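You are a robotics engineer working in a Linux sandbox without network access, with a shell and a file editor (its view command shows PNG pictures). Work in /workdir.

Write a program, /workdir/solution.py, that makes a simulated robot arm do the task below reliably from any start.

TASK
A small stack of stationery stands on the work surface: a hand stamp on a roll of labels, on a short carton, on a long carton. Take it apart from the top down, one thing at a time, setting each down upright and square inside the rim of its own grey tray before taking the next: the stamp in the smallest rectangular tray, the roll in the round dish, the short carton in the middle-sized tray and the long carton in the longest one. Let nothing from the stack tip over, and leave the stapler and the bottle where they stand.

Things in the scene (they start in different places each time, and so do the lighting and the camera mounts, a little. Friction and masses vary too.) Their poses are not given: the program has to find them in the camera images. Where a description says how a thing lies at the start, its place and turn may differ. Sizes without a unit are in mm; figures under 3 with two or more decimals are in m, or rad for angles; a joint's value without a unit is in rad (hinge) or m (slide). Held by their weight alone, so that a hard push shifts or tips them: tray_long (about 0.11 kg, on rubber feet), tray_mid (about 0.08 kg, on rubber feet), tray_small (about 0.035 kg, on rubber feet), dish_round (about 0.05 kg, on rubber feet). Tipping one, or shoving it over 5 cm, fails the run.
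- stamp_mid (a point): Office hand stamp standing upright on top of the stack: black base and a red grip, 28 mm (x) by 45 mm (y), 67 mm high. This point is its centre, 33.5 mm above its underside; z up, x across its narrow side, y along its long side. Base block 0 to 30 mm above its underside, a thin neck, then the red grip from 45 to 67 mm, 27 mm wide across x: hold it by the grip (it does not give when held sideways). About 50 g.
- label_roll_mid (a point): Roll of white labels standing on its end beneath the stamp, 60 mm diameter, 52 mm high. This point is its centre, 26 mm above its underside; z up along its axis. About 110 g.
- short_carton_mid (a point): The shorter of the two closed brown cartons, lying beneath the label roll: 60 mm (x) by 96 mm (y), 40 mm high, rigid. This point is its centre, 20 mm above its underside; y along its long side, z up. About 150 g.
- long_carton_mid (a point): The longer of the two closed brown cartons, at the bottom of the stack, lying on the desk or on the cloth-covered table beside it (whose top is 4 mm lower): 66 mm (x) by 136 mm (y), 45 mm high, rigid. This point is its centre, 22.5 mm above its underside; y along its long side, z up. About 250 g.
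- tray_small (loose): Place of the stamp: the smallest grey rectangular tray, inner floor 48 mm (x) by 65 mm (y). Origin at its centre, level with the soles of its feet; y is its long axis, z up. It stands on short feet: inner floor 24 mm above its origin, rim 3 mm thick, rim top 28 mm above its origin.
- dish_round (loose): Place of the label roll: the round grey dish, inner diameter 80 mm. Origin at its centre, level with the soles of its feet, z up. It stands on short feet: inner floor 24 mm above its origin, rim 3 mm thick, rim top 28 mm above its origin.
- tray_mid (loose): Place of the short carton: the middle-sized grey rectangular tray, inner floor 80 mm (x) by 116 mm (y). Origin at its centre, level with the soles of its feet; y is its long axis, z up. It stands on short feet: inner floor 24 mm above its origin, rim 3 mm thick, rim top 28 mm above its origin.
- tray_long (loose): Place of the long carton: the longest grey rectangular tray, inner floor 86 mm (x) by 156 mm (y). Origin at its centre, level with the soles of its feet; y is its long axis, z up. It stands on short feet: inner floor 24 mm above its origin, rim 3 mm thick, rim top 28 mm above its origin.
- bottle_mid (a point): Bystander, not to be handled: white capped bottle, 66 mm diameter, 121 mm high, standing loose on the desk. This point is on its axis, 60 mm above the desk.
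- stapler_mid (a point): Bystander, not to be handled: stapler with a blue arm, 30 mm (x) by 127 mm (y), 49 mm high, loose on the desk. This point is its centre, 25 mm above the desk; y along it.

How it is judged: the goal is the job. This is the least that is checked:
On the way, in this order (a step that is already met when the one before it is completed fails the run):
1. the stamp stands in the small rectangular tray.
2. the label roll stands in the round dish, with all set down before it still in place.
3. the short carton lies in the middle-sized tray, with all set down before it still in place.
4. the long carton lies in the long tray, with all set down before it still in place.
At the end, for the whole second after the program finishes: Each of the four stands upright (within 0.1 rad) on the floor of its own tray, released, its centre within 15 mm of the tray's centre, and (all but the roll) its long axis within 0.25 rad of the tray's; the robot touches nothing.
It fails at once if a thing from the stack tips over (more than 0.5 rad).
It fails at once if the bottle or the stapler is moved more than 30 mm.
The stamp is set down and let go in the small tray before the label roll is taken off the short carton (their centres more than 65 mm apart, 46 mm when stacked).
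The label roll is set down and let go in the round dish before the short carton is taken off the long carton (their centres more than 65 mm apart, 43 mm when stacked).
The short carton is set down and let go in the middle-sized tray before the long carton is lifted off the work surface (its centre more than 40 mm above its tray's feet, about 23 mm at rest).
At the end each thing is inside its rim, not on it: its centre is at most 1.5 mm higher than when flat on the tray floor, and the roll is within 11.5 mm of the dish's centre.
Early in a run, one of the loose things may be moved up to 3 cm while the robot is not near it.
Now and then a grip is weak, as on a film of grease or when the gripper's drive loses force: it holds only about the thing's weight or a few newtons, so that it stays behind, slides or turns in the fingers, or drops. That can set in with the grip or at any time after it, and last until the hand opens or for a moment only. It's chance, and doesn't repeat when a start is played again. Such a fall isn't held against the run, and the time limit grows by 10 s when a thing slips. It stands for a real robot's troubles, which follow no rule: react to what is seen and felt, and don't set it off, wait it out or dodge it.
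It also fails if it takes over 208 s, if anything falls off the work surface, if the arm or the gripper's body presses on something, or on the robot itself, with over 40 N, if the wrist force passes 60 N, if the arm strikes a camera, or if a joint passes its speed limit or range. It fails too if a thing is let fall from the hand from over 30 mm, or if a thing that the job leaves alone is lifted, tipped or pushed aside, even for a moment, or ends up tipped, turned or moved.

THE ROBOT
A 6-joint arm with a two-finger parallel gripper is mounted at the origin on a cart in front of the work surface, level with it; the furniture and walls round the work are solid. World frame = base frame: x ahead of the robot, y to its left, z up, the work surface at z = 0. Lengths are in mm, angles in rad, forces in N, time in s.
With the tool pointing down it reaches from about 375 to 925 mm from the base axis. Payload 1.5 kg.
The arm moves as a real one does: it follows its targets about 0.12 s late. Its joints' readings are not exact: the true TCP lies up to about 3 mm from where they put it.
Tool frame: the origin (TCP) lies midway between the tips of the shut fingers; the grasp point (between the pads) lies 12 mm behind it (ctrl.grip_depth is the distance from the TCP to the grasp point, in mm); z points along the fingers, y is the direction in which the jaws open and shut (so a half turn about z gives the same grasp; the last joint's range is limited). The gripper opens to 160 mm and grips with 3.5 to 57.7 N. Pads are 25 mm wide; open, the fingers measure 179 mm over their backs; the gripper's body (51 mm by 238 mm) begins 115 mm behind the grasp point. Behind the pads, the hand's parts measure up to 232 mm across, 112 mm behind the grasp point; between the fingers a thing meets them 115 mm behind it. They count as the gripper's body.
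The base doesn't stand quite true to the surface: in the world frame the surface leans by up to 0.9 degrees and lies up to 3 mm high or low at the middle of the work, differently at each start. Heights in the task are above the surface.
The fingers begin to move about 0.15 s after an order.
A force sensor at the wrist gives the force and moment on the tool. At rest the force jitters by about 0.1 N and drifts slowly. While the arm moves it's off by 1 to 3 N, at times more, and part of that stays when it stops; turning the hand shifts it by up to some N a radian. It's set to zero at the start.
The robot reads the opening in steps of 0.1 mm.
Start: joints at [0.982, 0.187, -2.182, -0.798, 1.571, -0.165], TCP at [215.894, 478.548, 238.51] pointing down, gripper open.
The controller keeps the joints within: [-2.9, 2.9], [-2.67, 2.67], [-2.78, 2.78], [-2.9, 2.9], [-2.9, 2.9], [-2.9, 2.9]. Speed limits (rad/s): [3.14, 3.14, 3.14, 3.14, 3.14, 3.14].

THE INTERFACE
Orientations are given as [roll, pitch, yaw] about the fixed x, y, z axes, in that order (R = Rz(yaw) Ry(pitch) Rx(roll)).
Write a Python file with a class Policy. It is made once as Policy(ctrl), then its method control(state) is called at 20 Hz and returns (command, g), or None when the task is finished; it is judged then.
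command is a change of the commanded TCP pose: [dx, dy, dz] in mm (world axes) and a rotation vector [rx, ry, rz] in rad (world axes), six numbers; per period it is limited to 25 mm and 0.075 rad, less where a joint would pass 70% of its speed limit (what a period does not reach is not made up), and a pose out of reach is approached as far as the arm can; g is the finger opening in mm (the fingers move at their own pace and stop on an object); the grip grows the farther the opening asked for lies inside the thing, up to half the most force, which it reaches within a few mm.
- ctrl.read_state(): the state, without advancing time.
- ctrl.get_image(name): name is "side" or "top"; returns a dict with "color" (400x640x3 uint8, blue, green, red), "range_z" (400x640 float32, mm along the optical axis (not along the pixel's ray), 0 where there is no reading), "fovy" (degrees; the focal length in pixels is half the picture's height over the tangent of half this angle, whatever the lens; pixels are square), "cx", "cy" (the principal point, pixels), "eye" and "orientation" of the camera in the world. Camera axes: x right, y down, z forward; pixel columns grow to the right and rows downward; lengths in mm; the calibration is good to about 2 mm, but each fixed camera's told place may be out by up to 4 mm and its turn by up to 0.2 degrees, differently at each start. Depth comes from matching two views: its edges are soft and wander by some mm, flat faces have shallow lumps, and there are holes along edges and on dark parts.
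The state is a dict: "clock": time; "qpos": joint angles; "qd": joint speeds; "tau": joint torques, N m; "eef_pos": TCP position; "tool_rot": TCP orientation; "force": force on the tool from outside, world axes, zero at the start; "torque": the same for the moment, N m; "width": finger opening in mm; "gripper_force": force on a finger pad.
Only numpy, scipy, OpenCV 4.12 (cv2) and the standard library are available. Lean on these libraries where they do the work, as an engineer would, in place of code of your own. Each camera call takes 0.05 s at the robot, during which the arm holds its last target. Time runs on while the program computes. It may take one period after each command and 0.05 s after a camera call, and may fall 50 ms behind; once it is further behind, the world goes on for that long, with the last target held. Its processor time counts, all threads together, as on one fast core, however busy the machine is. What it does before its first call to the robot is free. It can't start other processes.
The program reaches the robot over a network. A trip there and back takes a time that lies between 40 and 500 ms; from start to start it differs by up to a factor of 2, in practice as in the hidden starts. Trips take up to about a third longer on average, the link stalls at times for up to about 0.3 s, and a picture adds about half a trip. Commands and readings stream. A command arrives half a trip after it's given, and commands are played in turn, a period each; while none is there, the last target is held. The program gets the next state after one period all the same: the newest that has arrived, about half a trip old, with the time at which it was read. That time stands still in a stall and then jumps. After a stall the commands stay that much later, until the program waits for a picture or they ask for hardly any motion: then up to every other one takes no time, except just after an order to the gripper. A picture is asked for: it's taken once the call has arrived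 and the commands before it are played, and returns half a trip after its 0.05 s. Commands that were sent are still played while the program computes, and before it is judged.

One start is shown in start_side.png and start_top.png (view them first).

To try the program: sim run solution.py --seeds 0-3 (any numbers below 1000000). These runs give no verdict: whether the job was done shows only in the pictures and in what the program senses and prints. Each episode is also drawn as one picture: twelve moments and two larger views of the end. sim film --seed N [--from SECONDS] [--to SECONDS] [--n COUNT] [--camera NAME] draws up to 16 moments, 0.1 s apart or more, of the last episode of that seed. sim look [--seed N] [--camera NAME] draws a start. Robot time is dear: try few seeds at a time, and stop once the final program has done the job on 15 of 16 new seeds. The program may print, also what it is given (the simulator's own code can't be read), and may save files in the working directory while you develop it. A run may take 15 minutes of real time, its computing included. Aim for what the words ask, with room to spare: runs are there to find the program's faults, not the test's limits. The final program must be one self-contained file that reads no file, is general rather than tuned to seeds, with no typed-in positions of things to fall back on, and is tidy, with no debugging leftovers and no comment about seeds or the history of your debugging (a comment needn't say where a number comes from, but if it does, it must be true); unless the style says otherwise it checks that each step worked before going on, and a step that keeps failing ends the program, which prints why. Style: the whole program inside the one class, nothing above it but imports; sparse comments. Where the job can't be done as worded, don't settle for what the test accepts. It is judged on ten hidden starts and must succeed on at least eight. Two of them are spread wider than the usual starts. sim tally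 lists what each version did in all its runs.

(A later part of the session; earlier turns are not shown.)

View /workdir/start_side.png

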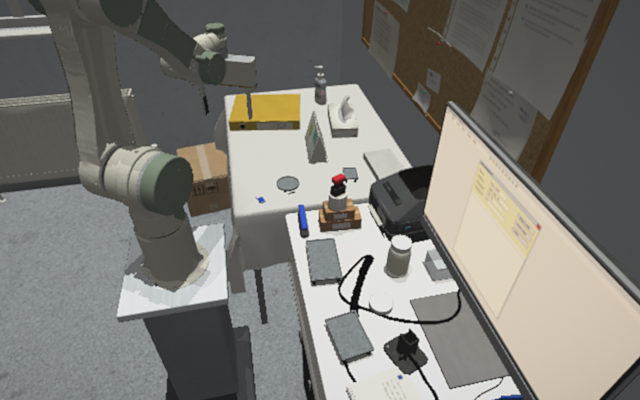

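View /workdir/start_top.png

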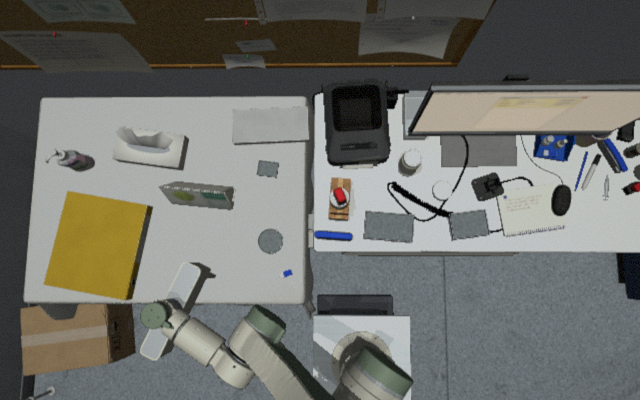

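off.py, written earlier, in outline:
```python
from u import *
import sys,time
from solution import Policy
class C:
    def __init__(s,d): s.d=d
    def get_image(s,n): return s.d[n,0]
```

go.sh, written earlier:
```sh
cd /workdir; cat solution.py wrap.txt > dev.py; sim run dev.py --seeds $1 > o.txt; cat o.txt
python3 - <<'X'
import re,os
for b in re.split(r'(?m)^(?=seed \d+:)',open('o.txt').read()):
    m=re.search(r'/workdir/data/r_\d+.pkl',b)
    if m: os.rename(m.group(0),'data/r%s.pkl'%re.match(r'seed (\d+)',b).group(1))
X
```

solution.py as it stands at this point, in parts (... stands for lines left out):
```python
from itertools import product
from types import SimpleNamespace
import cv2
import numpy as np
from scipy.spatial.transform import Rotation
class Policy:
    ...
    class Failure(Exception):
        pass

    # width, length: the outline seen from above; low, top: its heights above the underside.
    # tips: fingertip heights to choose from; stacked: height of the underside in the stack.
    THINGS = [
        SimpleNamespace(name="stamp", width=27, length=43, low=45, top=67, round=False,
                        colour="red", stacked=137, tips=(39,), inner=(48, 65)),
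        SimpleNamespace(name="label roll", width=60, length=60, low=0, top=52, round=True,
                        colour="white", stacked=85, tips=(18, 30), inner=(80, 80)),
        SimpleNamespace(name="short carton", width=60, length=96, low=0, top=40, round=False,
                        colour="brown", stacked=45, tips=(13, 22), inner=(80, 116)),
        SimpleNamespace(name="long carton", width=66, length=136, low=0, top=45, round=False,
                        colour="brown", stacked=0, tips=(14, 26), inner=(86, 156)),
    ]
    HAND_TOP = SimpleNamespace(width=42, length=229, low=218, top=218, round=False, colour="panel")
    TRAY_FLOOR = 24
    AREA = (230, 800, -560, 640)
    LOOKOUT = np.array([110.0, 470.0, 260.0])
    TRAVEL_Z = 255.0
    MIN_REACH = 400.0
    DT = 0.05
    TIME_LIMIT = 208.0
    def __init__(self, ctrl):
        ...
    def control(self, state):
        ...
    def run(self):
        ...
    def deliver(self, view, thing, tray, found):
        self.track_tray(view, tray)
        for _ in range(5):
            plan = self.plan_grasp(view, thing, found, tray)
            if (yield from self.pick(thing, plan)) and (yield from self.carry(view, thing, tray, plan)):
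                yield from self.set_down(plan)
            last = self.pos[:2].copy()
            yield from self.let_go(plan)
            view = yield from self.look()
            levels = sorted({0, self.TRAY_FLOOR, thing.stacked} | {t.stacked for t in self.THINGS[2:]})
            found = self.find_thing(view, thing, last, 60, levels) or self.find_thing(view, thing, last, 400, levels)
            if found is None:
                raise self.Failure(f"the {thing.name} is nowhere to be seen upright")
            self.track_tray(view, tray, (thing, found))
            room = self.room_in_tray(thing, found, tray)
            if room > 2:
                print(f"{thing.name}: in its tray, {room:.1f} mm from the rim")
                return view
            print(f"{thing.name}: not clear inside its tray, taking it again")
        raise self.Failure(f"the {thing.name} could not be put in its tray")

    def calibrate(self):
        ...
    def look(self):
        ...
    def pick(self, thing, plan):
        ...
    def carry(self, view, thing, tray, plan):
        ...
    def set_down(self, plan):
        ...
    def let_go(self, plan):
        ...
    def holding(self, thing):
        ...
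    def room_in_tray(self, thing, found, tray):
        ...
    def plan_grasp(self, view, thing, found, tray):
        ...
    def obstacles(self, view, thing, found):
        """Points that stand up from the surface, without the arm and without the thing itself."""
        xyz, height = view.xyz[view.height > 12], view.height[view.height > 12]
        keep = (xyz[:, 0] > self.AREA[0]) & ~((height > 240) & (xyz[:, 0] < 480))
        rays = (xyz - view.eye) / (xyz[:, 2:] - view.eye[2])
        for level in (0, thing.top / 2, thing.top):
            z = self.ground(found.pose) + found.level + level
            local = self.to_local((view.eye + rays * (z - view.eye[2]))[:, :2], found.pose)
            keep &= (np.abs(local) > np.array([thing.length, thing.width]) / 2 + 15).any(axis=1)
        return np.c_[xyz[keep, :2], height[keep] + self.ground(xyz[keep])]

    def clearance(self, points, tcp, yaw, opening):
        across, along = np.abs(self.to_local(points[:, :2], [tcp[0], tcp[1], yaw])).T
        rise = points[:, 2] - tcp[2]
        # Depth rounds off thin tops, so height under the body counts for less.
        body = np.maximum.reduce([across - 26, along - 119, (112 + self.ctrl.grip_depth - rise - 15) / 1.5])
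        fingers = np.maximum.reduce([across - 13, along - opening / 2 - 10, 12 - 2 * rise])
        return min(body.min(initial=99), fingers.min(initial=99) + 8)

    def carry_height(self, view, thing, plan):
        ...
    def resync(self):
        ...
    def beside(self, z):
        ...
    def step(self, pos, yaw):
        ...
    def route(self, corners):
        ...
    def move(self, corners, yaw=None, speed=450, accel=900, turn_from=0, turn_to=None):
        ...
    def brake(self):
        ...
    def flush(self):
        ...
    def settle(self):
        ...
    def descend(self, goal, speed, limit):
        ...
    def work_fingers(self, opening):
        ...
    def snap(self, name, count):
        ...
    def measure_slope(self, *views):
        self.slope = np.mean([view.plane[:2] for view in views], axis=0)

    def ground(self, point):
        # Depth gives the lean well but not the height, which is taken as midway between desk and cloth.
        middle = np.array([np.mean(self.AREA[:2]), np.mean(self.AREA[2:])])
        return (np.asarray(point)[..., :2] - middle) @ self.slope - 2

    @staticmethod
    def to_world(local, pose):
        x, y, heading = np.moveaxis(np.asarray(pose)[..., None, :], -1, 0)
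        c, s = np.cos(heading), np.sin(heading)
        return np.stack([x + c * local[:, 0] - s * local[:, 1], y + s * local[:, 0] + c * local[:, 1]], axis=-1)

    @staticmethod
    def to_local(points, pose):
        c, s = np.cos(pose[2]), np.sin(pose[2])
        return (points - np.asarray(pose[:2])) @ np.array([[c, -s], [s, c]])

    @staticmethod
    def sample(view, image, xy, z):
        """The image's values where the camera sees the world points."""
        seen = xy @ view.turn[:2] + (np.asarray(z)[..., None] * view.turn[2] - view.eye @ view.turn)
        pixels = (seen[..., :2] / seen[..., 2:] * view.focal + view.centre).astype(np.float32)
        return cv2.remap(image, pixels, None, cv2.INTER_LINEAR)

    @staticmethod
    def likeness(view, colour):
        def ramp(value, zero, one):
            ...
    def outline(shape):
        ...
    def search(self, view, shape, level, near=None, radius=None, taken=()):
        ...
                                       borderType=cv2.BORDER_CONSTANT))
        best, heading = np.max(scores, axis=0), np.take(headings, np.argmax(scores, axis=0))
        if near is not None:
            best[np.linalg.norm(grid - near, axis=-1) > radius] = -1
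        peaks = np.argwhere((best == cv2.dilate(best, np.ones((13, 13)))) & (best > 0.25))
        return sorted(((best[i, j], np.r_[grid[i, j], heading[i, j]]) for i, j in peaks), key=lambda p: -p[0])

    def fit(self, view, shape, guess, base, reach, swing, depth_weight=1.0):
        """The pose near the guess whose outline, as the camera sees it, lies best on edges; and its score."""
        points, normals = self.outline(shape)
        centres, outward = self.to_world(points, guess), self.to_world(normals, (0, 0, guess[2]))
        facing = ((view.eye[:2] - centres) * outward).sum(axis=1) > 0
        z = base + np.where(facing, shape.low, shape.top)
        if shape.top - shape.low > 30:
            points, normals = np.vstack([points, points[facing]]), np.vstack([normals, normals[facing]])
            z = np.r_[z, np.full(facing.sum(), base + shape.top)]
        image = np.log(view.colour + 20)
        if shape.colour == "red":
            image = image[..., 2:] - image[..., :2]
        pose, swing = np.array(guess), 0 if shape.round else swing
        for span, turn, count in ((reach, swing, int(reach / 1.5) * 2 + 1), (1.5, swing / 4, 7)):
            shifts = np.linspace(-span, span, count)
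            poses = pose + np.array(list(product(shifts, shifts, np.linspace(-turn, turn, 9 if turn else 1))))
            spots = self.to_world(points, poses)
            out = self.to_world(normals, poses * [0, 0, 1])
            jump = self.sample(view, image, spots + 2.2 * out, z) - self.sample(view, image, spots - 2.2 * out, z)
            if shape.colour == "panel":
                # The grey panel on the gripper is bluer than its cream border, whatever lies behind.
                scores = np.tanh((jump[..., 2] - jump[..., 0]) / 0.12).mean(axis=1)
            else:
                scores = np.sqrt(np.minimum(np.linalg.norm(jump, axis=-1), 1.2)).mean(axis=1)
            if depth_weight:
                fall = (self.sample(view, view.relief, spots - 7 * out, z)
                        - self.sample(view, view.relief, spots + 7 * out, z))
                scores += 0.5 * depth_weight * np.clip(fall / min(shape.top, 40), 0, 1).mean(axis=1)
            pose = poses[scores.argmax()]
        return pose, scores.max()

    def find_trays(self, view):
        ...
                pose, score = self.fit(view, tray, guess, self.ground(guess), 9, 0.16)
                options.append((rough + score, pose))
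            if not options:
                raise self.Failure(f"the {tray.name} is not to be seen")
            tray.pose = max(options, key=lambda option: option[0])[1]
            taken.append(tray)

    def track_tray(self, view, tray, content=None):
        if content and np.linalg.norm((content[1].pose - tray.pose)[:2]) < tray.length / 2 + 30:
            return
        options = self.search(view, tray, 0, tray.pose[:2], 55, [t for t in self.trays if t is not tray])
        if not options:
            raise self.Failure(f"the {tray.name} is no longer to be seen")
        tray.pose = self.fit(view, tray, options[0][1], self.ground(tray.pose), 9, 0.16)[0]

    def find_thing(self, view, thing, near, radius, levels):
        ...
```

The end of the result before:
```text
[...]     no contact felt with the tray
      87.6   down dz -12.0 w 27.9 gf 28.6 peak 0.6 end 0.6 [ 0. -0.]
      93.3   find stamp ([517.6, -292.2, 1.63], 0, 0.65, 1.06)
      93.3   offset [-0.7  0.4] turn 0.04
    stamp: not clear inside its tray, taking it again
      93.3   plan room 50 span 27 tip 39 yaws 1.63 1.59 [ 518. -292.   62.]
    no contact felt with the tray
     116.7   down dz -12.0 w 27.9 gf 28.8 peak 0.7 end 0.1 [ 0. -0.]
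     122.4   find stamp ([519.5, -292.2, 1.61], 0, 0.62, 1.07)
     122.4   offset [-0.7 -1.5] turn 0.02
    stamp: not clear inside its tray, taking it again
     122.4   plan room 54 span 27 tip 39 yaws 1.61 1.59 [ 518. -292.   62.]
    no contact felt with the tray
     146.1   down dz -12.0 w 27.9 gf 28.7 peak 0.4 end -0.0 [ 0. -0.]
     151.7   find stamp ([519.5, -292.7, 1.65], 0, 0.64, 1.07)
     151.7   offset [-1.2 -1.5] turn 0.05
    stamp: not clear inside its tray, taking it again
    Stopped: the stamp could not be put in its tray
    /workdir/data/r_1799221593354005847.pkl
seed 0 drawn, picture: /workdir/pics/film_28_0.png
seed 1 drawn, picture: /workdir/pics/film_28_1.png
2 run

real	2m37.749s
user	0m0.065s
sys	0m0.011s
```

```bash
cd /workdir; cat > rv.py <<'E'
from off import *
from types import SimpleNamespace as NS
def loadr(s):
    D=pickle.load(open(f'data/r{s}.pkl','rb')); P=Policy(C({})); P.slope=D['slope']; V=[NS(**v) for v in D['views']]
    return D,P,V
if __name__=='__main__':
  for s in sys.argv[1:]:
    D,P,V=loadr(s)
    for vid,sh,p,base,sc,g in D['fits']:
        if sh['colour']=='red':
            v=V[vid]; m=(P.likeness(v,'red')>.7)&(np.linalg.norm(v.xyz[...,:2]-p[:2],axis=-1)<50)
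            print(s,vid,m.sum(),np.percentile(v.relief[m],[10,50,90,100]).round())
E
python3 rv.py 0 1; python3 - <<'E'
from rv import *
D,P,V=loadr(1)
for st,p,y,g in D['log'][:620:6]: print('%.2f'%st['clock'],p.round(1),(st['eef_pos']-p).round(1),st['force'].round(1),round(st['width'],1),round(st['gripper_force'],1),g)
E
```

View /workdir/pics/film_28_1.png

```text
0 1 107 [171. 188. 199. 202.]
0 3 110 [56. 71. 82. 85.]
0 4 110 [53. 69. 80. 85.]
0 5 110 [53. 69. 82. 86.]
0 6 109 [52. 69. 81. 86.]
0 7 109 [55. 68. 81. 85.]
1 1 114 [132. 183. 199. 202.]
1 3 105 [50. 76. 90. 94.]
1 4 108 [46. 76. 89. 93.]
1 5 111 [49. 75. 89. 92.]
1 6 107 [51. 78. 90. 93.]
1 7 105 [44. 73. 89. 94.]
0.00 [214.9 477.2 237.3] [0. 0. 0.] [0. 0. 0.] 160.0 0.0 160.0
0.55 [214.9 477.1 244.9] [-0.   0.1 -7.6] [-0.1  0.   0.2] 160.0 0.0 160.0
0.86 [228.3 449.5 254.9] [-12.8  28.4 -14.6] [-0.1  0.2 -0.2] 160.0 0.0 160.0
1.15 [279.4 343.6 255. ] [-60.2 129.2  -0.4] [-1.3  1.5 -0.5] 160.0 0.0 160.0
1.45 [338.  222.1 255. ] [-83.3 175.9   1.8] [ 0.7  1.7 -0.5] 160.0 0.0 160.0
1.75 [388.  118.4 255. ] [-74.8 159.9   3.1] [-0.8  0.4 -0.6] 160.0 0.0 160.0
2.04 [400.   93.7 255. ] [-31.1  69.2   3.4] [-0.3 -0.4  0.5] 160.0 0.0 160.0
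2.78 [400.   93.7 255. ] [0.8 1.5 1.3] [-0.8  0.4  0. ] 160.0 0.0 160.0
3.84 [400.8  95.2 256.2] [ 0.1 -0.1  0. ] [-0.9  0.3 -0.1] 160.0 0.0 160.0
4.15 [395.6 103.5 256.3] [ 5.8 -8.4  0.2] [-0.7  0.3 -0.3] 160.0 0.0 160.0
4.43 [352.5 182.6 257. ] [ 48.4 -87.   -0.6] [-0.3 -0.8 -0.2] 160.0 0.0 160.0
4.75 [272.4 288.4 258.1] [ 102.  -144.1   -1.1] [ 0.5 -1.2  0.6] 160.0 0.0 160.0
5.05 [178.8 383.8 259.1] [ 132.  -137.7   -1. ] [-1.1 -0.2  0. ] 160.0 0.0 160.0
5.36 [117.9 459.8 259.9] [  96.8 -115.3   -1.2] [-1.  -1.2 -0.1] 160.0 0.0 160.0
5.64 [110. 470. 260.] [ 28.3 -37.7  -0.8] [-1.1  1.6 -0.4] 160.0 0.0 160.0
6.39 [110.5 469.6 260. ] [ 0. -0.  0.] [-1.2  0.1  0. ] 160.0 0.0 63
9.64 [126.7 453.1 259.8] [-16.5  16.7   0.1] [-0.8 -0.   0.1] 160.0 0.0 63
9.90 [204.8 373.1 258.9] [-91.   93.2   1.1] [-2.2  1.3  0.1] 128.0 0.0 63
10.24 [299.1 276.5 257.7] [-120.9  123.9    1.7] [-1.4  0.6  1.1] 65.3 0.0 63
10.51 [393.5 180.  256.6] [-131.6  135.6    2.8] [-0.3 -0.8 -0.5] 63.1 0.0 63
10.83 [483.7  87.6 255.5] [-120.9  122.9    2.1] [-2.7  2.2  0.5] 63.1 0.0 63
11.12 [522.4  48.  244.6] [-78.8  79.5  11.2] [-3.8  3.6  0.3] 63.1 0.0 63
11.43 [523.4  47.  218.7] [-10.7   9.7  34.3] [ 0.1 -0.4 -0.1] 63.1 0.0 63
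12.15 [523.4  47.  216.9] [-0.2  0.5  0.4] [-1.4  1.1 -0.2] 63.1 0.0 63
12.47 [523.2  47.3 217.3] [-0.1 -0.  -0.1] [-1.3  1.1  0.3] 63.1 0.0 63
12.72 [523.4  47.  213.8] [-0.3  0.2  3.1] [-1.4  1.3  0.3] 63.1 0.0 63
13.07 [523.4  47.  203.3] [-0.3  0.  13.1] [-1.5  1.2  0.6] 63.1 0.0 63
13.38 [523.4  47.  192.8] [-0.3 -0.  13.2] [-1.1  1.4  0.2] 63.1 0.0 63
13.64 [523.4  47.  182.3] [-0.1 -0.  14.7] [-1.1  1.2 -0.2] 63.1 0.0 63
13.97 [523.4  47.  173.9] [-0.1 -0.1 11.5] [-1.   1.2  0.3] 63.1 0.0 63
14.68 [523.3  46.9 173.3] [0. 0. 0.] [-1.   1.3 -0.1] 63.1 0.0 19
15.38 [523.3  46.9 173.3] [-0.1  0.1  0.1] [-1.1  1.  -0.7] 27.6 28.1 19
15.69 [523.3  46.9 173.6] [-0.1  0.1 -0.2] [-1.1  1.  -0.6] 27.6 28.1 19
15.97 [523.3  46.9 193.3] [ -0.1  -0.  -19.9] [-1.2  1.1 -0.5] 27.6 28.1 19
16.28 [523.4  47.  209.8] [ -0.7  -0.  -24.1] [-1.   1.4 -0.9] 27.6 28.1 19
16.95 [523.4  47.  209.9] [-0.3 -0.1  0.1] [-1.7  1.1 -0.7] 27.6 28.1 19
17.29 [523.2  46.9 209.9] [-0.   0.  -0.1] [-1.3  1.1 -0.7] 27.6 28.1 19
17.57 [522.9  26.5 209.9] [ 0.3 20.6 -0. ] [-1.3  1.2 -0.7] 27.6 28.1 19
17.89 [521.8 -46.  209.9] [ 1.8 88.8  0. ] [-0.8  3.1 -0.1] 27.6 28.1 19
18.18 [ 520.6 -124.   209.9] [  2.  115.2  -0.2] [-0.9  1.7 -0.3] 27.6 28.1 19
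18.48 [ 519.4 -201.9  209.9] [  1.7 112.8   0.3] [-1.6  1.3 -0.1] 27.6 28.1 19
18.78 [ 518.3 -273.3  209.9] [1.400e+00 1.063e+02 1.000e-01] [-2.3  2.   0.1] 27.6 28.1 19
19.07 [ 518.  -291.5  188.4] [ 0.2 49.1 21.1] [-1.4  0.4 -0.9] 27.6 28.1 19
19.40 [ 518.  -291.5  119.4] [ 0.3  1.1 84.6] [-1.2  0.1  0.1] 27.6 28.1 19
19.70 [ 518.  -291.5   94.5] [ 0.9  0.2 52.7] [-1.7  0.5 -0.1] 27.6 28.1 19
20.41 [ 518.  -291.5   94.4] [0.6 0.1 0.6] [-1.1  1.3 -0.8] 27.6 28.1 19
20.68 [ 518.1 -291.5   94.9] [ 0.2  0.  -0. ] [-1.1  1.1 -0.6] 27.6 28.1 19
21.01 [ 518.  -291.5   93.3] [0.2 0.1 1.5] [-1.1  1.1 -0.6] 27.6 28.1 19
21.30 [ 518.  -291.5   90.9] [-0.2  0.1  3.2] [-1.   1.2 -0.4] 27.6 28.1 19
21.62 [ 518.  -291.5   88.5] [-0.2  0.1  2.7] [-1.3  1.3 -0.4] 27.6 28.1 19
21.89 [ 518.  -291.5   86.1] [-0.2  0.1  3. ] [-1.4  1.1 -0.5] 27.6 28.1 19
22.21 [ 518.  -291.5   83.7] [-0.2  0.1  2.8] [-1.1  1.2 -0.6] 27.6 28.1 19
22.51 [ 518.  -291.5   81.3] [-0.2  0.1  2.9] [-1.3  1.1 -0.3] 27.6 28.1 19
22.80 [ 518.  -291.5   78.9] [-0.2  0.1  2.9] [-1.2  1.4 -0.4] 27.6 28.1 19
23.10 [ 518.  -291.5   76.5] [-0.2  0.1  3.1] [-1.4  1.6 -0.4] 27.6 28.1 19
23.41 [ 518.  -291.5   74.1] [-0.2  0.1  3. ] [-1.2  1.2 -0.3] 27.6 28.1 19
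23.71 [ 518.  -291.5   71.7] [-0.2  0.1  3. ] [-0.9  1.2 -0.5] 27.6 28.1 19
24.01 [ 518.  -291.5   69.3] [-0.2  0.1  3. ] [-1.2  1.4 -0.4] 27.6 28.1 19
24.30 [ 518.  -291.5   68.4] [-0.2  0.1  1.6] [-1.1  1.2 -0.2] 27.6 28.1 19
24.61 [ 518.  -291.5   68. ] [-0.4  0.2 -0.2] [-1.   1.3 -0.5] 27.6 28.1 19
24.91 [ 518.  -291.5   67.3] [-0.2 -0.   0.7] [-1.   1.2 -0.4] 27.6 28.1 19
25.21 [ 518.  -291.5   66.5] [-0.2  0.1  0.6] [-1.   1.3 -0.2] 27.6 28.1 19
25.47 [ 518.  -291.5   65.9] [-0.2  0.   0.6] [-1.2  1.3 -0.4] 27.6 28.1 19
25.79 [ 518.  -291.5   65.1] [-0.2  0.   0.5] [-1.   1.3 -0.6] 27.6 28.1 19
26.11 [ 518.  -291.5   64.4] [-0.3  0.1  0.6] [-1.   1.1 -0.6] 27.6 28.1 19
26.42 [ 518.  -291.5   63.6] [-0.3  0.1  0.6] [-1.2  1.1 -0.6] 27.6 28.1 19
26.71 [ 518.  -291.5   62.9] [-0.3  0.1  0.6] [-1.3  1.  -0.4] 27.6 28.1 19
27.02 [ 518.  -291.5   62.4] [-0.3  0.1  0.3] [-1.2  1.2 -0.5] 27.6 28.1 19
27.31 [ 518.  -291.5   61.6] [-0.3  0.1  0.6] [-1.1  1.  -0.8] 27.6 28.1 19
27.60 [ 518.  -291.5   60.9] [-0.3  0.1  0.7] [-1.1  1.1 -0.6] 27.6 28.1 19
28.35 [ 518.  -291.5   61.5] [ 0.5 -0.5 -0.1] [-2.4  2.4  6.7] 27.6 27.9 19
29.05 [ 518.5 -292.    61.5] [-1.3  1.  -1.3] [-1.1  1.6 -0.5] 44.1 0.0 49.572
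29.30 [ 518.5 -292.    61.5] [-1.   0.7 -0.7] [-1.3  1.3  0.1] 49.5 0.0 49.572
29.64 [ 518.5 -292.    61.5] [-0.9  0.7 -0.4] [-1.2  1.3  0.1] 49.6 0.0 49.572
29.94 [ 518.5 -292.    85.5] [ -0.9   0.7 -24.4] [-1.2  1.3  0.3] 49.6 0.0 49.572
30.24 [ 518.5 -292.   101.5] [ -1.6   1.3 -30.8] [-1.1  1.6  0.1] 49.6 0.0 49.572
30.54 [ 518.5 -292.   124.6] [  0.8  -0.4 -22.3] [-1.   0.9  1.3] 49.6 0.0 49.572
30.85 [ 518.5 -291.9  221.2] [  -2.8    2.1 -112.2] [-1.7  0.9 -1.9] 49.6 0.0 49.572
31.10 [ 507.6 -271.7  255. ] [  8.  -17.9 -88.6] [-0.4  1.8 -1.9] 49.6 0.0 49.572
31.44 [ 466.5 -195.   255.6] [ 48.3 -91.3  -1.6] [-1.1  0.3  1.7] 49.6 0.0 49.572
31.73 [ 420.6 -107.2  256.2] [  62.4 -121.3   -1.2] [-1.9 -0.3  1. ] 49.6 0.0 49.572
32.05 [399.2 -18.7 256.8] [  34.8 -117.5   -0.2] [-1.8  0.6 -0.4] 49.6 0.0 49.572
32.33 [388.2  83.6 257.4] [  14.9 -140.6    0.7] [-2.4  2.7 -0.1] 49.6 0.0 49.572
32.63 [345.7 194.4 257.9] [  49.5 -159.1    0.8] [-0.6 -0.2 -0.7] 49.6 0.0 49.572
32.95 [274.1 287.5 258.5] [  91.9 -136.2    0.6] [-0.3  0.7  1.2] 49.6 0.0 49.572
33.25 [195.8 350.2 259.1] [ 1.076e+02 -9.620e+01 -1.000e-01] [ 0.5 -0.5  1.6] 49.6 0.0 49.572
33.54 [137.7 419.2 259.7] [ 89.2 -93.2   0.3] [-1.2  1.3  0.1] 49.6 0.0 49.572
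33.84 [111.6 467.  260. ] [ 46.4 -80.7   0.5] [-0.  -0.   0.5] 49.6 0.0 49.572
34.55 [110. 470. 260.] [-0.3 -0.2  0. ] [0.2 0.3 0.3] 49.6 0.0 49.572
34.85 [109.4 470.4 259.7] [ 0. -0.  0.] [0.4 0.2 0.1] 49.6 0.0 63
36.81 [120.4 450.  259.6] [-11.1  20.5   0.1] [0.2 0.2 0.4] 49.6 0.0 63
37.14 [185.3 363.2 259. ] [-72.8 101.    0.4] [-0.4  1.9 -0.1] 62.7 0.0 63
37.42 [284.6 275.3 258.2] [-131.8  125.8    1.7] [-0.2  1.8  1.2] 63.1 0.0 63
37.74 [359.7 165.6 257.6] [-108.2  141.6    2.6] [ 0.8  1.  -1. ] 63.1 0.0 63
38.04 [394.6  37.2 257. ] [-56.4 168.7   2.3] [ 0.   1.2 -0.5] 63.1 0.0 63
38.33 [416.6 -92.  256.3] [-31.  181.6   2.5] [0.6 0.2 1.1] 63.1 0.0 63
38.64 [ 474.1 -211.5  255.5] [-69.2 163.3   1.9] [ 0.1  1.3 -0.1] 63.1 0.0 63
38.94 [ 515.2 -288.3  251.1] [-63.2 117.4   5.3] [-0.6  1.3 -0.2] 63.1 0.0 63
39.23 [ 519.1 -295.6  180.1] [-14.8  25.5  73.8] [ 0.9 -0.2  0.4] 63.1 0.0 63
39.51 [ 519.1 -295.6   91.4] [  1.4  -1.8 135.2] [ 0.8 -0.2  2.9] 63.1 0.0 63
39.83 [ 519.1 -295.6   81.4] [-1.8  0.4 33. ] [-0.5  0.8 -1.5] 63.1 0.0 63
40.56 [ 519.  -296.1   82.1] [ 0.  0. -0.] [0.4 0.4 0.2] 63.1 0.0 63
40.86 [ 519.1 -295.6   80.3] [ 0.  -0.   1.6] [0.3 0.5 0.4] 63.1 0.0 63
41.17 [ 519.1 -295.6   69.8] [-0.1  0.7 11.6] [0.5 0.4 0.4] 63.1 0.0 63
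```

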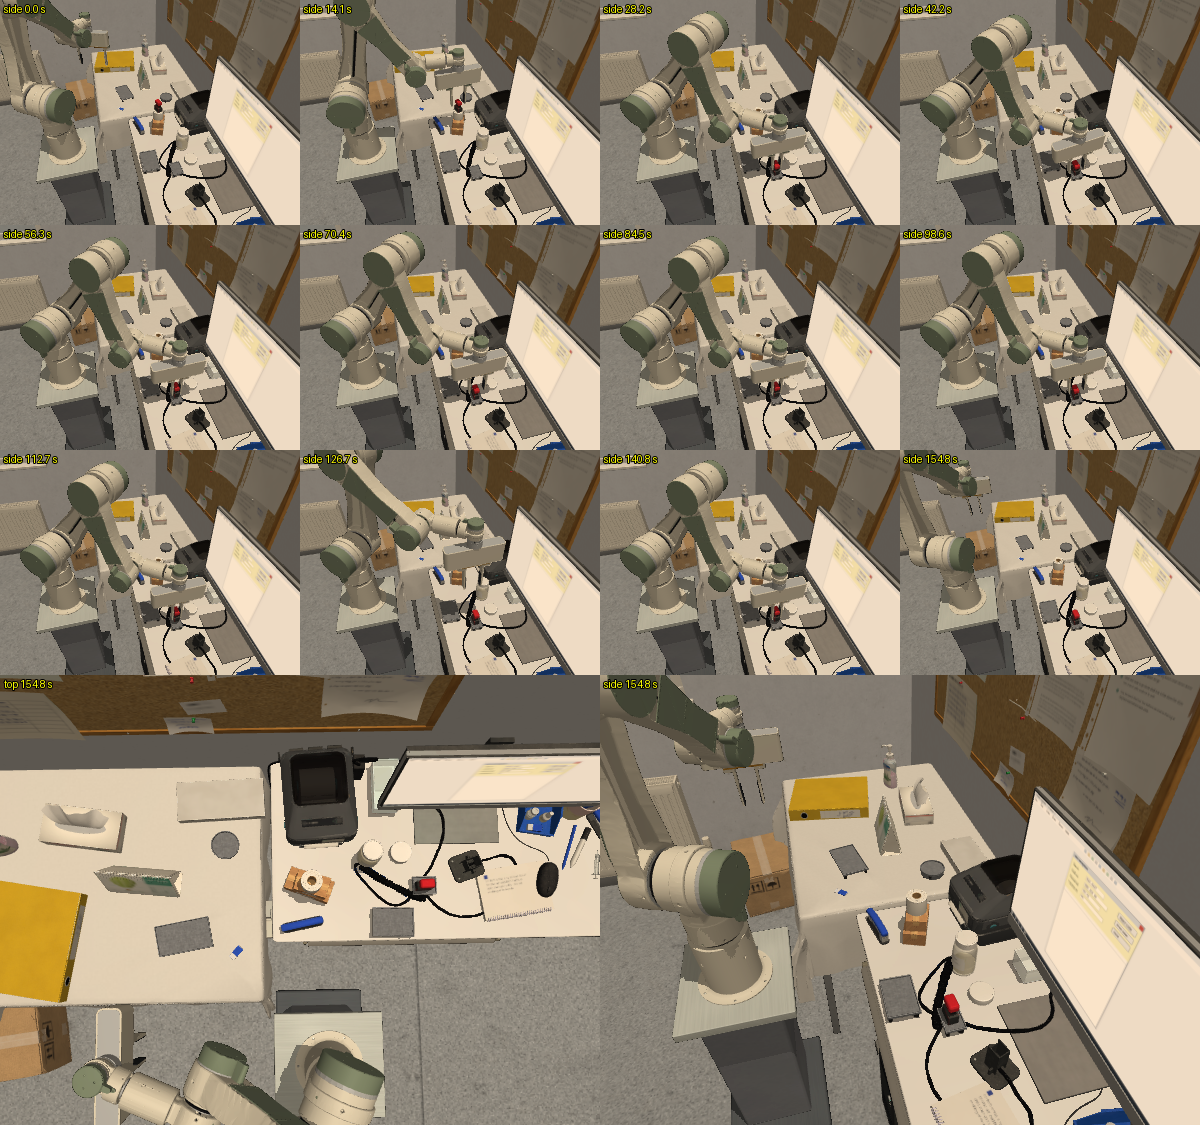

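```bash
cd /workdir; python3 - <<'E'
t=open('solution.py').read()
def rep(a,b):
    global t
    assert t.count(a)==1,a
    t=t.replace(a,b)
rep("tips=(39,)","tips=(43,)")
a=t.index("    def track_tray"); t=t[:a]+'''    def track_tray(self, view, tray, hidden=None):
        """Follows a tray that may have been shifted, and may be partly hidden by a thing."""
        base = self.ground(tray.pose)
        same, same_score = self.fit(view, tray, tray.pose, base, 3, 0.04, hidden=hidden)
        moved, moved_score = self.fit(view, tray, tray.pose, base, 36, 0.2, hidden=hidden)
        if moved_score > same_score + 0.04:
            tray.pose = moved
        elif hidden is None:
            tray.pose = same

    def find_thing(self, view, thing, near, radius, levels):
        """The upright thing's pose and the level it stands on, or None."""
        options = [(*option, level) for level in levels
                   for option in self.search(view, thing, level, near, radius)[:1]]
        if not options:
            return None
        rough, pose, level = max(options, key=lambda option: option[0])
        face = np.concatenate([self.outline(thing)[0] * share for share in (0.2, 0.4, 0.6)])
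        heights = self.sample(view, view.relief, self.to_world(face, pose[None]), self.ground(pose) + level + thing.top)
        # Depth rounds off a small top, so only its peak tells the height.
        measured = np.percentile(heights, 95 if thing.colour == "red" else 70) - thing.top
        top = self.ground(pose) + level + thing.top - view.eye[2]
        new_level = min(levels, key=lambda level: abs(level - measured))
        pose[:2] = view.eye[:2] + (pose[:2] - view.eye[:2]) * (top + new_level - level) / top
        pose, score = self.fit(view, thing, pose, self.ground(pose) + new_level, 8, 0.2, depth_weight=0.3)
        return SimpleNamespace(pose=pose, level=new_level, rough=rough, score=score, measured=measured)

    def silhouette(self, view, thing, found, margin):
        rim = self.to_world(self.outline(thing)[0], found.pose)
        base = self.ground(found.pose) + found.level
        pixels = np.vstack([self.project(view, rim, base + z) for z in (0, thing.top)])
        mask = cv2.fillConvexPoly(np.zeros(view.height.shape, np.float32),
                                  cv2.convexHull(pixels.round().astype(np.int32)), 1)
        return cv2.dilate(mask, np.ones((2 * margin + 1,) * 2))
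'''
rep('''    @staticmethod
    def sample(view, image, xy, z):
        """The image's values where the camera sees the world points."""
        seen = xy @ view.turn[:2] + (np.asarray(z)[..., None] * view.turn[2] - view.eye @ view.turn)
        pixels = (seen[..., :2] / seen[..., 2:] * view.focal + view.centre).astype(np.float32)
        return cv2.remap(image, pixels, None, cv2.INTER_LINEAR)
''','''    @staticmethod
    def project(view, xy, z):
        seen = xy @ view.turn[:2] + (np.asarray(z)[..., None] * view.turn[2] - view.eye @ view.turn)
        return (seen[..., :2] / seen[..., 2:] * view.focal + view.centre).astype(np.float32)

    def sample(self, view, image, xy, z):
        return cv2.remap(image, self.project(view, xy, z), None, cv2.INTER_LINEAR)
''')
rep("depth_weight=1.0):","depth_weight=1.0, hidden=None):")
rep("((reach, swing, int(reach / 1.5) * 2 + 1), (1.5, swing / 4, 7))","((reach, swing, min(int(reach / 1.5), 15) * 2 + 1), (1.5, swing / 4, 7))")
rep("/ 0.12).mean(axis=1)","/ 0.12)")
rep("1.2)).mean(axis=1)","1.2))")
rep('''0, 1).mean(axis=1)
            pose = poses[scores.argmax()]''','''0, 1)
            if hidden is not None:
                scores += (0.5 - scores) * self.sample(view, hidden, spots, z)
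            scores = scores.mean(axis=1)
            pose = poses[scores.argmax()]''')
rep("self.track_tray(view, tray, (thing, found))","self.track_tray(view, tray, self.silhouette(view, thing, found, 1))")
a=t.index("        xyz, height = view.xyz[view.height > 12]"); b=t.index("    def clearance")
t=t[:a]+'''        arm = (view.height > 240) & (view.xyz[..., 0] < 480)
        keep = (view.height > 12) & (view.xyz[..., 0] > self.AREA[0]) & ~arm
        keep &= self.silhouette(view, thing, found, 5) == 0
        return np.c_[view.xyz[keep, :2], view.height[keep] + self.ground(view.xyz[keep])]

'''+t[b:]
open('solution.py','w').write(t)
t=open('wrap.txt').read()
rep("round(float(f.score),2))","round(float(f.score),2),round(float(f.measured)))")
rep("sides=[])\n","""sides=[])
        class X:
            grip_depth=ctrl.grip_depth
            def get_image(x,n):
                im=ctrl.get_image(n)
                if n=='side' or not s.D['views']: s.D['sides'].append((n,s.state['clock'],s.state,{**im,'range_z':im['range_z'].astype('f2')}))
                return im
        s.ctrl=X()
""")
open('wrap.txt','w').write(t)
E
cat > ov.py <<'E'
from rv import *
rows=[]
for s in sys.argv[1:]:
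    D,P,V=loadr(s); o=[]
    for vid,sh,p,base,sc,g in D['fits']:
        if sh['colour'] in('red','white','brown'):
            sz={'red':110,'white':130,'brown':200}[sh['colour']]
            o.append(draw(P,V[vid],NS(**sh),p,base,sz,240/sz)[:240,:240])
    o=(o+[o[0]*0]*12)[:10]; rows.append(np.hstack(o))
cv2.imwrite('pics/ov.png',np.vstack(rows))
E
bash go.sh 0-3; python3 ov.py 0 1 2 3
```

View /workdir/pics/ov.png

```text
seed 0: stopped at 106.62 s: the program stopped with an error, or used up its computing time (106.62 s, 0.91 s of it while the program computed)
  peaks (forces smoothed over 0.04 s; joint_speed as a share of its limit): {'wrist_N': 27.67, 'joint_speed': 0.59}
  printed:
    Traceback (most recent call last):
      File "/workdir/dev.py", line 547, in control
        f='/workdir/data/r_%d.pkl'%time.time_ns(); s.D['slope']=s.slope; pickle.dump(s.D,open(f,'wb')); print(f)
                                                                         ~~~~~~~~~~~^^^^^^^^^^^^^^^^^^
    OSError: [Errno 27] File too large
       2.8 cal [3.5 0.  0. ] 0.47
       6.2   find stamp ([544.2, 308.8, 1.05], 137, 0.48, 1.01, 133)
       6.2   plan room 97 span 27 tip 43 yaws 1.05 1.38 [304. 304.  67.]
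      25.1   down dz 3.3 w 26.4 gf 28.9 peak 9.9 end 9.9 [-0.3 -0. ]
      29.5   find stamp ([306.45, 304.63, 1.4], 24, 0.75, 1.14, 16)
      29.5   offset [ 1.6 -2.2] turn 0.01
    stamp: in its tray, 8.0 mm from the rim
      29.5   find label roll ([545.2, 311.4, 0.0], 85, 0.32, 0.8, 71)
      29.5   plan room 23 span 60 tip 18 yaws 0.79 0.79 [515.  38.  40.]
      48.6   down dz 2.0 w 59.6 gf 28.9 peak 8.9 end 8.8 [0.1 0. ]
      53.5   find label roll ([519.18, 35.2, 0.0], 0, 0.61, 0.9, 8)
      53.5   offset [ 4.2 -2.8] turn 0.00
    label roll: not clear inside its tray, taking it again
      53.5   plan room 40 span 60 tip 18 yaws 0.00 0.00 [515.  38.  40.]
    label roll: gripped 85.5 mm instead of 60 mm
      66.6   find label roll ([519.69, 28.95, 0.0], 0, 0.59, 0.89, 9)
      66.6   TRAY tray of the label roll [ 1.9 -6.2  0. ]
      66.6   offset [ 2.8 -2.9] turn 0.00
    label roll: not clear inside its tray, taking it again
      66.6   plan room 34 span 60 tip 18 yaws 0.00 0.00 [517.  32.  40.]
    label roll: gripped 85.4 mm instead of 60 mm
      79.8   find label roll ([519.58, 22.46, 0.0], 0, 0.6, 0.88, 7)
      79.8   offset [ 2.7 -9.3] turn 0.00
    label roll: not clear inside its tray, taking it again
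      79.8   plan room 28 span 60 tip 18 yaws 0.00 0.00 [517.  32.  40.]
    label roll: the fingers met something on the way down
      91.8   find label roll ([520.92, 24.99, 0.0], 0, 0.61, 0.91, 9)
      91.8   TRAY tray of the label roll [ 1.  -7.2  0. ]
      91.8   offset [3.  0.4] turn 0.00
    label roll: not clear inside its tray, taking it again
      91.8   plan room 32 span 60 tip 18 yaws 0.00 0.00 [518.  25.  40.]
    label roll: gripped 85.7 mm instead of 60 mm
     105.1   find label roll ([521.43, 22.14, 0.0], 0, 0.62, 0.9, 5)
     105.1   offset [ 3.5 -2.5] turn 0.00
    label roll: not clear inside its tray, taking it again
    Stopped: the label roll could not be put in its tray
seed 1: stopped at 118.27 s: the program stopped with an error, or used up its computing time (118.27 s, 0.94 s of it while the program computed)
  peaks (forces smoothed over 0.04 s; joint_speed as a share of its limit): {'wrist_N': 7.33, 'joint_speed': 0.46}
  printed:
    Traceback (most recent call last):
      File "/workdir/dev.py", line 547, in control
        f='/workdir/data/r_%d.pkl'%time.time_ns(); s.D['slope']=s.slope; pickle.dump(s.D,open(f,'wb')); print(f)
                                                                         ~~~~~~~~~~~^^^^^^^^^^^^^^^^^^
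    OSError: [Errno 27] File too large
       2.9 cal [-1.5  4.   0. ] 0.53
       6.4   find stamp ([523.4, 47.0, 1.65], 137, 0.42, 1.01, 134)
       6.4   plan room 86 span 27 tip 43 yaws -1.50 -1.55 [ 518. -292.   66.]
      28.6   down dz -1.1 w 27.0 gf 28.4 peak 6.0 end 6.0 [ 0.5 -0.5]
      34.8   find stamp ([515.81, -288.21, 1.71], 24, 0.6, 1.01, 25)
      34.8   offset [3.3 2.1] turn 0.11
    stamp: in its tray, 6.1 mm from the rim
      34.8   find label roll ([525.3, 44.4, 0.0], 85, 0.33, 0.81, 76)
      34.8   plan room 35 span 60 tip 18 yaws 1.57 1.57 [652. 298.  38.]
      57.9   down dz -5.7 w 59.6 gf 28.9 peak 6.5 end 6.4 [0.6 0.2]
      62.8   find label roll ([656.54, 300.7, 0.0], 0, 0.54, 0.77, 9)
      62.8   offset [5.  2.7] turn 0.00
    label roll: not clear inside its tray, taking it again
      62.8   plan room 24 span 60 tip 18 yaws 1.57 1.57 [652. 298.  38.]
    label roll: gripped 84.2 mm instead of 60 mm
      76.2   find label roll ([660.79, 301.17, 0.0], 0, 0.52, 0.77, 11)
      76.2   offset [9.3 3.2] turn 0.00
    label roll: not clear inside its tray, taking it again
      76.2   plan room 21 span 60 tip 18 yaws 1.57 1.57 [652. 298.  38.]
    label roll: gripped 84.2 mm instead of 60 mm
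      89.7   find label roll ([665.45, 301.65, 0.0], 0, 0.54, 0.75, 11)
      89.7   TRAY tray of the label roll [10.1  1.4  0. ]
      89.7   offset [3.9 2.3] turn 0.00
    label roll: not clear inside its tray, taking it again
      89.7   plan room 22 span 60 tip 18 yaws 1.05 1.05 [662. 299.  37.]
    label roll: gripped 84.2 mm instead of 60 mm
     103.1   find label roll ([668.9, 299.23, 0.0], 0, 0.5, 0.75, 10)
     103.1   offset [ 7.3 -0.2] turn 0.00
    label roll: not clear inside its tray, taking it again
     103.1   plan room 25 span 60 tip 18 yaws 0.79 0.79 [662. 299.  37.]
    label roll: gripped 85.9 mm instead of 60 mm
     116.5   find label roll ([671.28, 296.47, 0.0], 0, 0.49, 0.75, 11)
     116.5   offset [ 9.7 -2.9] turn 0.00
    label roll: not clear inside its tray, taking it again
    Stopped: the label roll could not be put in its tray
seed 2: ran (35.43 s, 0.88 s of it while the program computed)
  peaks (forces smoothed over 0.04 s; joint_speed as a share of its limit): {'wrist_N': 7.33, 'joint_speed': 0.43}
  printed:
       2.9 cal [4. 0. 0.] 0.48
       6.3   find stamp ([487.6, 332.8, 2.72], 137, 0.4, 0.92, 131)
       6.3   plan room 88 span 27 tip 43 yaws -0.42 -1.69 [ 476. -122.   63.]
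      26.0   down dz 3.9 w 28.1 gf 26.6 peak 8.4 end 8.4 [ 0.2 -0.5]
      32.4   find stamp ([475.85, -121.83, 1.33], 24, 0.68, 1.11, 19)
      32.4   offset [0.1 0.2] turn -0.12
    stamp: in its tray, 7.8 mm from the rim
      32.4   find label roll None
    Stopped: the label roll is not to be seen on the stack
    /workdir/data/r_1799221714009597557.pkl
seed 3: stopped at 121.85 s: the program stopped with an error, or used up its computing time (121.85 s, 1.75 s of it while the program computed)
  peaks (forces smoothed over 0.04 s; joint_speed as a share of its limit): {'wrist_N': 7.93, 'joint_speed': 0.57}
  printed:
    Traceback (most recent call last):
      File "/workdir/dev.py", line 547, in control
        f='/workdir/data/r_%d.pkl'%time.time_ns(); s.D['slope']=s.slope; pickle.dump(s.D,open(f,'wb')); print(f)
                                                                         ~~~~~~~~~~~^^^^^^^^^^^^^^^^^^
    OSError: [Errno 27] File too large
       2.7 cal [ 1.5 -3.   0. ] 0.41
       5.8   find stamp ([527.6, 95.5, 0.59], 137, 0.42, 1.02, 133)
       5.8   plan room 65 span 27 tip 43 yaws 0.59 1.59 [444. 352.  63.]
      25.5   down dz -1.4 w 26.4 gf 28.7 peak 5.9 end 5.9 [0.2 0.3]
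      29.5   find stamp ([441.98, 352.44, 1.58], 24, 0.67, 1.04, 20)
      29.5   offset [-0.  2.] turn -0.00
    stamp: in its tray, 8.4 mm from the rim
      29.5   find label roll ([528.1, 93.9, 0.0], 85, 0.28, 0.81, 73)
      29.5   plan room 27 span 60 tip 18 yaws 1.31 1.31 [ 469. -260.   40.]
      50.9   down dz -6.1 w 59.6 gf 28.8 peak 8.7 end 8.5 [-0.2 -0.1]
      56.3   find label roll ([467.32, -258.45, 0.0], 24, 0.43, 0.86, 17)
      56.3   offset [-1.7  1.6] turn 0.00
    label roll: in its tray, 7.7 mm from the rim
      56.3   find short carton ([532.6, 96.3, 0.11], 45, 0.55, 0.74, 40)
      56.3   plan room 35 span 60 tip 13 yaws 0.11 1.43 [330. 309.  31.]
    short carton: weak grip, gripping again
      77.1   down dz -1.3 w 59.8 gf 28.8 peak 5.7 end 5.3 [-0.1  0.1]
      81.0   find short carton ([329.68, 308.17, 1.43], 24, 0.7, 0.75, 23)
      81.0   offset [-0.9  0.7] turn 0.00
    short carton: in its tray, 9.0 mm from the rim
      81.0   find long carton ([528.1, 96.3, 0.11], 0, 0.65, 0.87, -4)
      81.0   plan room 34 span 66 tip 14 yaws 0.11 1.59 [476. -92.  36.]
    long carton: slipped out of the fingers
      94.8   find long carton ([528.27, 93.65, 0.11], 0, 0.65, 0.88, -3)
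      94.8   offset [185.1 -56. ] turn -1.48
    long carton: not clear inside its tray, taking it again
      94.8   plan room 37 span 66 tip 14 yaws 0.11 1.59 [476. -92.  36.]
    long carton: weak grip, gripping again
     115.8   down dz -0.2 w 65.8 gf 28.8 peak 4.2 end 3.2 [0.2 0. ]
     120.9   find long carton ([475.26, -91.79, 1.6], 24, 0.73, 0.74, 24)
     120.9   offset [0.7 0.7] turn 0.00
    long carton: in its tray, 8.9 mm from the rim
    All four things are in their trays.
seed 0 drawn, picture: /workdir/pics/film_32_0.png
seed 1 drawn, picture: /workdir/pics/film_32_1.png
seed 2 drawn, picture: /workdir/pics/film_32_2.png
seed 3 drawn, picture: /workdir/pics/film_32_3.png
4 run
Traceback (most recent call last):
  File "/workdir/ov.py", line 4, in <module>
    D,P,V=loadr(s); o=[]
          ~~~~~^^^
  File "/workdir/rv.py", line 4, in loadr
    D=pickle.load(open(f'data/r{s}.pkl','rb')); P=Policy(C({})); P.slope=D['slope']; V=[NS(**v) for v in D['views']]
                  ~~~~^^^^^^^^^^^^^^^^^^^^^^^
FileNotFoundError: [Errno 2] No such file or directory: 'data/r3.pkl'
```

```text
The path /workdir/pics/ov.png does not exist. Please provide a valid path.
```

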